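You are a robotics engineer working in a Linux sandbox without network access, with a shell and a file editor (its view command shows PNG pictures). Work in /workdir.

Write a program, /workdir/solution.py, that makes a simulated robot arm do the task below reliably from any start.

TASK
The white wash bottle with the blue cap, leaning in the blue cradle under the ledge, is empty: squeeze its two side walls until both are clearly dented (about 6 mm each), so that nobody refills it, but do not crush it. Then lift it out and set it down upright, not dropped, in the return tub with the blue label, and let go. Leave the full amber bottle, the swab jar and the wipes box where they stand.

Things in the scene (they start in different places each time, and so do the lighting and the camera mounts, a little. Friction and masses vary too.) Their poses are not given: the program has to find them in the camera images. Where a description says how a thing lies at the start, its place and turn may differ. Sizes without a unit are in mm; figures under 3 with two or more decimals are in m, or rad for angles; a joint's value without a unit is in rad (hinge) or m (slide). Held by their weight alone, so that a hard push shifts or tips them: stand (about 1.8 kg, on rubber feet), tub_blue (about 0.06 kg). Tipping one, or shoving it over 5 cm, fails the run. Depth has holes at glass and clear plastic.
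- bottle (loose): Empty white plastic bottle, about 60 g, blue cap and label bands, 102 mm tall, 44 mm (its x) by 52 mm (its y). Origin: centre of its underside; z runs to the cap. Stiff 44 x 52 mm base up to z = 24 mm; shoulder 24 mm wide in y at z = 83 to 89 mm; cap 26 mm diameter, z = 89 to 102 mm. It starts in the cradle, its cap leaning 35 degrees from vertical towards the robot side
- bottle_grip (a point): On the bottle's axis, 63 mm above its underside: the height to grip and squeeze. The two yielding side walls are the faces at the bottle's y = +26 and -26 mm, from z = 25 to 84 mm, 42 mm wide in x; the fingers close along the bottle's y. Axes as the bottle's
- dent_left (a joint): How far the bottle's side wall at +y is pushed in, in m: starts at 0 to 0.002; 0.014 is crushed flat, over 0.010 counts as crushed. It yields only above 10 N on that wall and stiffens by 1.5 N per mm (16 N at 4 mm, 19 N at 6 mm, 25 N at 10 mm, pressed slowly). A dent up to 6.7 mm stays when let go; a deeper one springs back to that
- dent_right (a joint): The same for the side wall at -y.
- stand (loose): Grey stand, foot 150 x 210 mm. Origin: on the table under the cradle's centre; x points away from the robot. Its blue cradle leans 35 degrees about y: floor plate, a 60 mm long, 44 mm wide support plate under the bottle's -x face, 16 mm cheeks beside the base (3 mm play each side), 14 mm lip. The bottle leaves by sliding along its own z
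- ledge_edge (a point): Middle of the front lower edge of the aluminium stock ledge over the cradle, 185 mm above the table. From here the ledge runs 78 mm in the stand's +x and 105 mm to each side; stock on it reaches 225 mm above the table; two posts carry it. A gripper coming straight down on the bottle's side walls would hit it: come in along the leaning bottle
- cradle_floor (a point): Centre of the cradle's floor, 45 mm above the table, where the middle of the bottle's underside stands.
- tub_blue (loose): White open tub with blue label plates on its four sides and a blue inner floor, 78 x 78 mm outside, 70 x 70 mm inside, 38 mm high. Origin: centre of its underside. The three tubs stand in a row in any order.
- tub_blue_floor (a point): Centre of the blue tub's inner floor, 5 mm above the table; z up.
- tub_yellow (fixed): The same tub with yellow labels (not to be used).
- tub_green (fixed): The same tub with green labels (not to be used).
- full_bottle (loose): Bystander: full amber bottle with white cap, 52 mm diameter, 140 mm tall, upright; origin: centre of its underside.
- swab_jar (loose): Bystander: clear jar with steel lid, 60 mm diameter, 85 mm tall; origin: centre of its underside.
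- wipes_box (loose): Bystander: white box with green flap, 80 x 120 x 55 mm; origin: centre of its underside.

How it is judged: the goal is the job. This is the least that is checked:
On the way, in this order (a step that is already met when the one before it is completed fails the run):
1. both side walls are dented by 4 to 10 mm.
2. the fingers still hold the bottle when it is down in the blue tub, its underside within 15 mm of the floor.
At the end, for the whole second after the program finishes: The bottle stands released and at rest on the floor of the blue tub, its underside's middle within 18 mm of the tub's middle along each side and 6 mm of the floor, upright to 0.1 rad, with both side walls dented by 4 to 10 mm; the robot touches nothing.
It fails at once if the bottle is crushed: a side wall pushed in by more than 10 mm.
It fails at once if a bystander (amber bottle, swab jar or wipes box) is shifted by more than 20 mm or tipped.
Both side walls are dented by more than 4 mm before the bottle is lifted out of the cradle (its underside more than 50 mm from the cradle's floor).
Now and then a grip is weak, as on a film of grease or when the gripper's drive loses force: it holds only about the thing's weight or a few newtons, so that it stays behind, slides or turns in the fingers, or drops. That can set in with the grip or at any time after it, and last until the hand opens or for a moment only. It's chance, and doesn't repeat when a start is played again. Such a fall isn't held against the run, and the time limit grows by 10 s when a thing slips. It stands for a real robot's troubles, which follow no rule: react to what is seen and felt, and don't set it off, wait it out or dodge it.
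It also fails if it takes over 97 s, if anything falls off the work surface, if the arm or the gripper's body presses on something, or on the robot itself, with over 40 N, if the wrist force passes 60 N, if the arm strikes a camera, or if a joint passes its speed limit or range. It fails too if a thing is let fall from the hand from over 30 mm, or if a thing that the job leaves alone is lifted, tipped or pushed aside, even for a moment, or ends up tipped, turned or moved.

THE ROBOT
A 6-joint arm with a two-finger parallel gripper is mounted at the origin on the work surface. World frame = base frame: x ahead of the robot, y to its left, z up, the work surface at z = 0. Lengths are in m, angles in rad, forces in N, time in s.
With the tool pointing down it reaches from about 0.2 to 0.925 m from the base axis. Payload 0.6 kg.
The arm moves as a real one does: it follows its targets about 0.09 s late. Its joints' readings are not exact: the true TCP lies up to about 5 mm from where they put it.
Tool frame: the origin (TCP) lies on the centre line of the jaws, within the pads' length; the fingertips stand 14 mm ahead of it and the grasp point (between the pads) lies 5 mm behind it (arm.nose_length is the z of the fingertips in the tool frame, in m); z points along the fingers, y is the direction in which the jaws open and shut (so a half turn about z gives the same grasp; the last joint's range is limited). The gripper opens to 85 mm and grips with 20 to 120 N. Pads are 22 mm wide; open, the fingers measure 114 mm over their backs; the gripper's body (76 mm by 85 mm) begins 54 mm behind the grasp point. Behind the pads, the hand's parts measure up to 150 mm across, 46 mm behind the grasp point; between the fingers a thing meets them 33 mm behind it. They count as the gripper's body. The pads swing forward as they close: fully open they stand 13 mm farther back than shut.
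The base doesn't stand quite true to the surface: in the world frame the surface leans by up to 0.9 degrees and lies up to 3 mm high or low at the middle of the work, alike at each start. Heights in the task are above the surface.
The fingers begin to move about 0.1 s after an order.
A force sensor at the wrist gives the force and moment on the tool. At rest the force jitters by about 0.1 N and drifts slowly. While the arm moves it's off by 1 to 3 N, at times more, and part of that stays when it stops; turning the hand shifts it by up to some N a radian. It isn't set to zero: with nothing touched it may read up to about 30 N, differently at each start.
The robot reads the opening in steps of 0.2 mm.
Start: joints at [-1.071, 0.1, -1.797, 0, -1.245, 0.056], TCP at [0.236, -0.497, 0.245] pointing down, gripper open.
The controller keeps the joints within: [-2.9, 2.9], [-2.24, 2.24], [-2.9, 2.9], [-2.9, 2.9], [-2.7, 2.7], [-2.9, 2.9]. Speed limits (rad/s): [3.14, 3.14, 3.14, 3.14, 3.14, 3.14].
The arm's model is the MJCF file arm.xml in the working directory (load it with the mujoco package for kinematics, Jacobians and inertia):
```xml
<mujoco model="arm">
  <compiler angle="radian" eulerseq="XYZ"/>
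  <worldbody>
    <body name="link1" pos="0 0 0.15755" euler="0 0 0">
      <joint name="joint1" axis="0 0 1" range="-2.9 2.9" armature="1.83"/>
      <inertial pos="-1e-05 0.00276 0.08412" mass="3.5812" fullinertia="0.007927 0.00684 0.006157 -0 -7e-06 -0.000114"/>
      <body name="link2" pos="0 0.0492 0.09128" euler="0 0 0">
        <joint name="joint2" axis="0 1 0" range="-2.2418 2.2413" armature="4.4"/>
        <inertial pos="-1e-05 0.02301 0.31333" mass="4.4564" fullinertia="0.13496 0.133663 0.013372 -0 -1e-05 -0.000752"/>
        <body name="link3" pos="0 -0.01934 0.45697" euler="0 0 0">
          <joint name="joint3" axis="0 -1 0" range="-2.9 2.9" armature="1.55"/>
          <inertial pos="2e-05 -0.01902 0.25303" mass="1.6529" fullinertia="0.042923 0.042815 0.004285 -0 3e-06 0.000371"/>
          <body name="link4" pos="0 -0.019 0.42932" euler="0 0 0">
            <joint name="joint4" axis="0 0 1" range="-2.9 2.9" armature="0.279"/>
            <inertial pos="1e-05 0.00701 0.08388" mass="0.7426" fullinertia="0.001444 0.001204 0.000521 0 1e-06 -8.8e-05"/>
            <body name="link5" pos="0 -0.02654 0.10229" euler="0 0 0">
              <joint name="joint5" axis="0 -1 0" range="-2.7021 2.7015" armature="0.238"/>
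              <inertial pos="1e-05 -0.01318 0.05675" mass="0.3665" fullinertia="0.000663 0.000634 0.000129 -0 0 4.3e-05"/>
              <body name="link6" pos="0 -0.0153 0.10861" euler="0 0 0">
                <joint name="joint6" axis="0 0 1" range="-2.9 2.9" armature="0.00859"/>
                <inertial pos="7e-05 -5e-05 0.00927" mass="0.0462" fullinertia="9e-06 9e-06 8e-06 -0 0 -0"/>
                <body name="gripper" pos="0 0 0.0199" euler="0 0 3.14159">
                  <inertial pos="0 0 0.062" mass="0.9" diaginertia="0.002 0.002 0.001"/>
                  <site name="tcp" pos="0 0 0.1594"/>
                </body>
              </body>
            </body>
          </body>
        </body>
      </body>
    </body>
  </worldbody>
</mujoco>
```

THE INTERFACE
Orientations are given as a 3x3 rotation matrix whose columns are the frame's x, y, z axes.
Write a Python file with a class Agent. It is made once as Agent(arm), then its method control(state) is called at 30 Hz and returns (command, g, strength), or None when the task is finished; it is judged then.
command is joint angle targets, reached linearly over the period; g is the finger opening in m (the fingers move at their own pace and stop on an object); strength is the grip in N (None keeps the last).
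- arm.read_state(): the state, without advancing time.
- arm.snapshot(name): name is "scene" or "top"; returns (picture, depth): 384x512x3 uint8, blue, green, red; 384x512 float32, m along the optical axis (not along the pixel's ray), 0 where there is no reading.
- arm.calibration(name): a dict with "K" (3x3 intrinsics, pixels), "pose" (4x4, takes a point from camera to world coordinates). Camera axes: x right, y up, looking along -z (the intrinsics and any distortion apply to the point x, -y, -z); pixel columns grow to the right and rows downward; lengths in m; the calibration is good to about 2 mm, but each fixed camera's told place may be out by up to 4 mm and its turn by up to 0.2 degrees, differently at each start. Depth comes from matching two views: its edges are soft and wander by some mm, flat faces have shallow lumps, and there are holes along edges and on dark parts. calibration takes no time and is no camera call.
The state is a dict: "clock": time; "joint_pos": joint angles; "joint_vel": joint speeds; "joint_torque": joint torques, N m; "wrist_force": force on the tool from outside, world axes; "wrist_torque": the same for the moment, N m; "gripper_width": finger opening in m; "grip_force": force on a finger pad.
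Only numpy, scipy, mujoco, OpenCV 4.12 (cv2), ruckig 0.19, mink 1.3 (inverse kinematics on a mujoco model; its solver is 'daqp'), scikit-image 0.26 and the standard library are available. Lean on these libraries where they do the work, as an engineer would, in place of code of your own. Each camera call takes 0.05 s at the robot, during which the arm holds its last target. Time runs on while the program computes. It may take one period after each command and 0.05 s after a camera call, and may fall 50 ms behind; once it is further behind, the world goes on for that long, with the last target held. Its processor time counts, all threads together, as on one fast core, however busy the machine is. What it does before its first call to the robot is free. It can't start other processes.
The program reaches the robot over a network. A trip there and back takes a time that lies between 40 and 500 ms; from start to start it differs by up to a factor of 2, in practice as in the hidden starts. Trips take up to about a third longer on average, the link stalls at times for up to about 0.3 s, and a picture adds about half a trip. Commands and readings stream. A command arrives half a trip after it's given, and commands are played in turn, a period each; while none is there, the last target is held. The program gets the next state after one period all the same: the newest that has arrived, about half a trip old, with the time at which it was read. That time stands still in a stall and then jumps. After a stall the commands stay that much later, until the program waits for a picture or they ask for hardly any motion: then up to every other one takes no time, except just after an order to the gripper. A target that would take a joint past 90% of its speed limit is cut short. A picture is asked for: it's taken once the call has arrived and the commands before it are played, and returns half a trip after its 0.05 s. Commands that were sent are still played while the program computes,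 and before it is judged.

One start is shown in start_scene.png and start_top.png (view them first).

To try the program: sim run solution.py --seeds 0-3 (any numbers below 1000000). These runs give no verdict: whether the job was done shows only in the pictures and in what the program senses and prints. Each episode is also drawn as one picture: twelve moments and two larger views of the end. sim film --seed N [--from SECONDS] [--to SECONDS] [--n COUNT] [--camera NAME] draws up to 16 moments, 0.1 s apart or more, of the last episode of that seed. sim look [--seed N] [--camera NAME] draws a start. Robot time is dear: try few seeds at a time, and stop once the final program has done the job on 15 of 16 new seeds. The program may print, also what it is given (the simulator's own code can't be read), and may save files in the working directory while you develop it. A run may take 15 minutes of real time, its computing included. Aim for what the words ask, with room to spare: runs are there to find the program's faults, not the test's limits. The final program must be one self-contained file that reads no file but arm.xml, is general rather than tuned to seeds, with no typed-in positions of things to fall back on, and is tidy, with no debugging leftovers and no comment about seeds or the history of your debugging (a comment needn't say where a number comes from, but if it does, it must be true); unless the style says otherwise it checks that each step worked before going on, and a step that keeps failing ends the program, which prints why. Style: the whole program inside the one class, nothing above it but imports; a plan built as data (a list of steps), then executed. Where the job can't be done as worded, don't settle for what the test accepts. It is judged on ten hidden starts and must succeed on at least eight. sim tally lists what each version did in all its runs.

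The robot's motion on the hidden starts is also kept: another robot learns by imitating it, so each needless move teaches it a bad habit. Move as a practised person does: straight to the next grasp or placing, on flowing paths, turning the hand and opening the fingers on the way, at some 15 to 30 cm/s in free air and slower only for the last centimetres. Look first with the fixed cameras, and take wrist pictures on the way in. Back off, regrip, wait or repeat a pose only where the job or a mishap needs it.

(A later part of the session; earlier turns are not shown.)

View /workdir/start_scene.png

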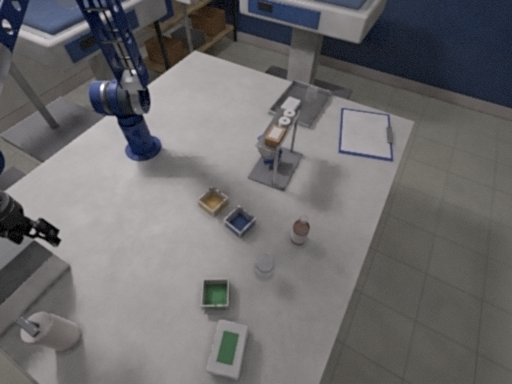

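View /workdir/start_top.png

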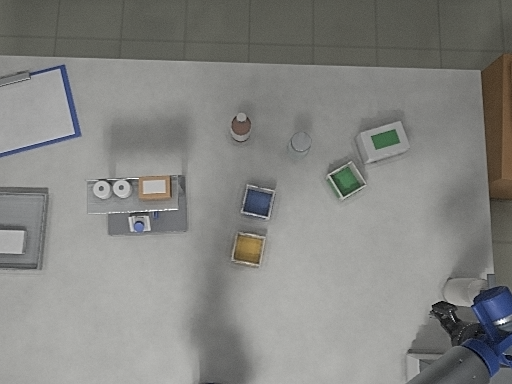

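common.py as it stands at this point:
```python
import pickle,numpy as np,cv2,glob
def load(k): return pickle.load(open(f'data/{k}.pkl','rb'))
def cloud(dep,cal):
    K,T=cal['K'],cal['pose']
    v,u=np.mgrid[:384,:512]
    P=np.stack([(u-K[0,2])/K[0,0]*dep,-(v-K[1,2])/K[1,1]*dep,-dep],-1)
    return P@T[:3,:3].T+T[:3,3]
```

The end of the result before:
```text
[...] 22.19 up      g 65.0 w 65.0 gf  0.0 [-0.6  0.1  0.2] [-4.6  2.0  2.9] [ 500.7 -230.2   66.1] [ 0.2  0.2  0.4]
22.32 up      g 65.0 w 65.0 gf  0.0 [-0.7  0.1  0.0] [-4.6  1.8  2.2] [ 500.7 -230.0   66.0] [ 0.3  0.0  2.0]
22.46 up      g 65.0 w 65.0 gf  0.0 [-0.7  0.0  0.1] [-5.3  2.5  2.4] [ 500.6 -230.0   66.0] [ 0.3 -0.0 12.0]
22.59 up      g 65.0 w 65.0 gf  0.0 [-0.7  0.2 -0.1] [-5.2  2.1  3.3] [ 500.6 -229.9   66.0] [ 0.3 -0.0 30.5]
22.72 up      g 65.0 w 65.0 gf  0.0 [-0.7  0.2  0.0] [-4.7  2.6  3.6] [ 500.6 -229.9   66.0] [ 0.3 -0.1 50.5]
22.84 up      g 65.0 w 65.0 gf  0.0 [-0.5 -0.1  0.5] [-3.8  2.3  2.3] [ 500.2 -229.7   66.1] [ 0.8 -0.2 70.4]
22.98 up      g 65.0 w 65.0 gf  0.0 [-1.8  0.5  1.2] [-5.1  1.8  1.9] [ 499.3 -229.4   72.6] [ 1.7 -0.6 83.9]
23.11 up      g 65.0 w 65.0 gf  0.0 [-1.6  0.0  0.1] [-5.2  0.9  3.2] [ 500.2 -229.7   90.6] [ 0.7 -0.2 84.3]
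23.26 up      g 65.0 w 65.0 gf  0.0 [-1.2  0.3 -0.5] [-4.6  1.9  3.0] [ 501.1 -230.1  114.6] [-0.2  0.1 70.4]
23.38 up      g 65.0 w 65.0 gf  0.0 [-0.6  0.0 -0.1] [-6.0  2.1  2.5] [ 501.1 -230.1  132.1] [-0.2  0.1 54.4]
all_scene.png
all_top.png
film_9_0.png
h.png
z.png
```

View /workdir/pics/film_9_0.png

```bash
cd /workdir; sim film --seed 0 --from 8.5 --to 13.5 --n 6; sim film --seed 0 --camera foo; cat > pv.py <<'E'
from common import *
import sys
def proj(X,cal):
    K,T=cal['K'],cal['pose'];c=(X-T[:3,3])@T[:3,:3]
    return np.stack([K[0,2]+K[0,0]*c[...,0]/-c[...,2],K[1,2]+K[1,1]*c[...,1]/c[...,2]],-1)
L,pics,info=pickle.load(open(f'logs/{sys.argv[1]}.pkl','rb'))
o=[]
for tag,n,im,dep,cal,q in pics[2:]:
    u,v=proj(np.r_[info['tub'][:2],.09],cal).astype(int);sl=np.s_[v-45:v+45,u-45:u+45];P=cloud(dep,cal)
    h=cv2.applyColorMap(np.clip((P[...,2]+.01)/.24*255,0,255).astype('u1'),cv2.COLORMAP_TURBO); h[dep==0]=0
    o.append(np.vstack([cv2.resize(im[sl],None,fx=5,fy=5,interpolation=2),cv2.resize(h[sl],None,fx=5,fy=5,interpolation=0)]))
cv2.imwrite('pics/z.png',np.hstack(o))
E
python pv.py 0
```

View /workdir/pics/z.png

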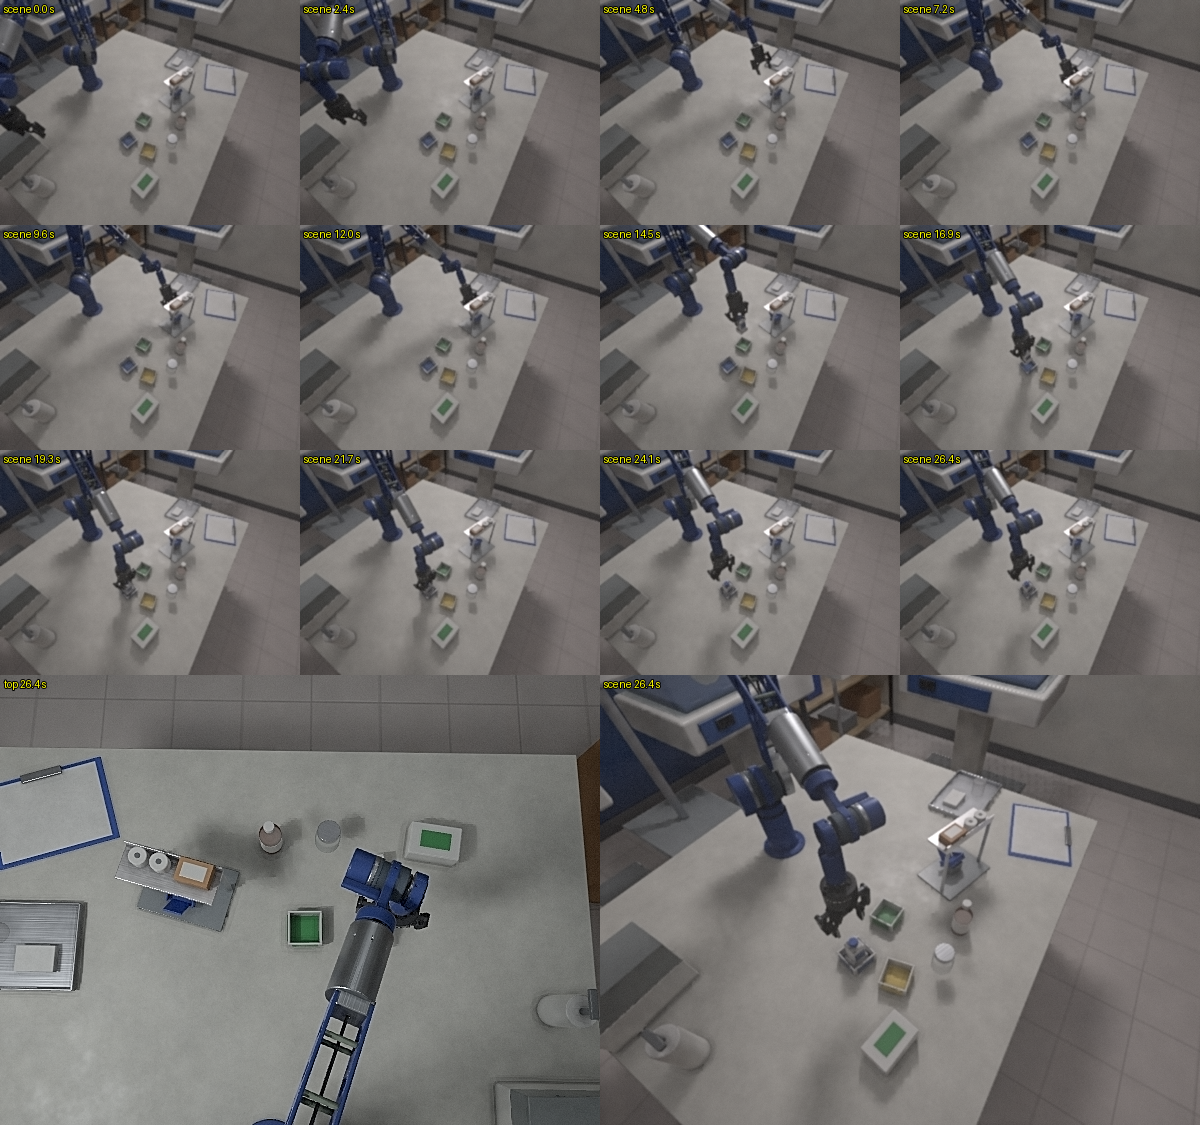

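```text
picture: /workdir/pics/part_0_0.png
refused: cameras: scene, top
```

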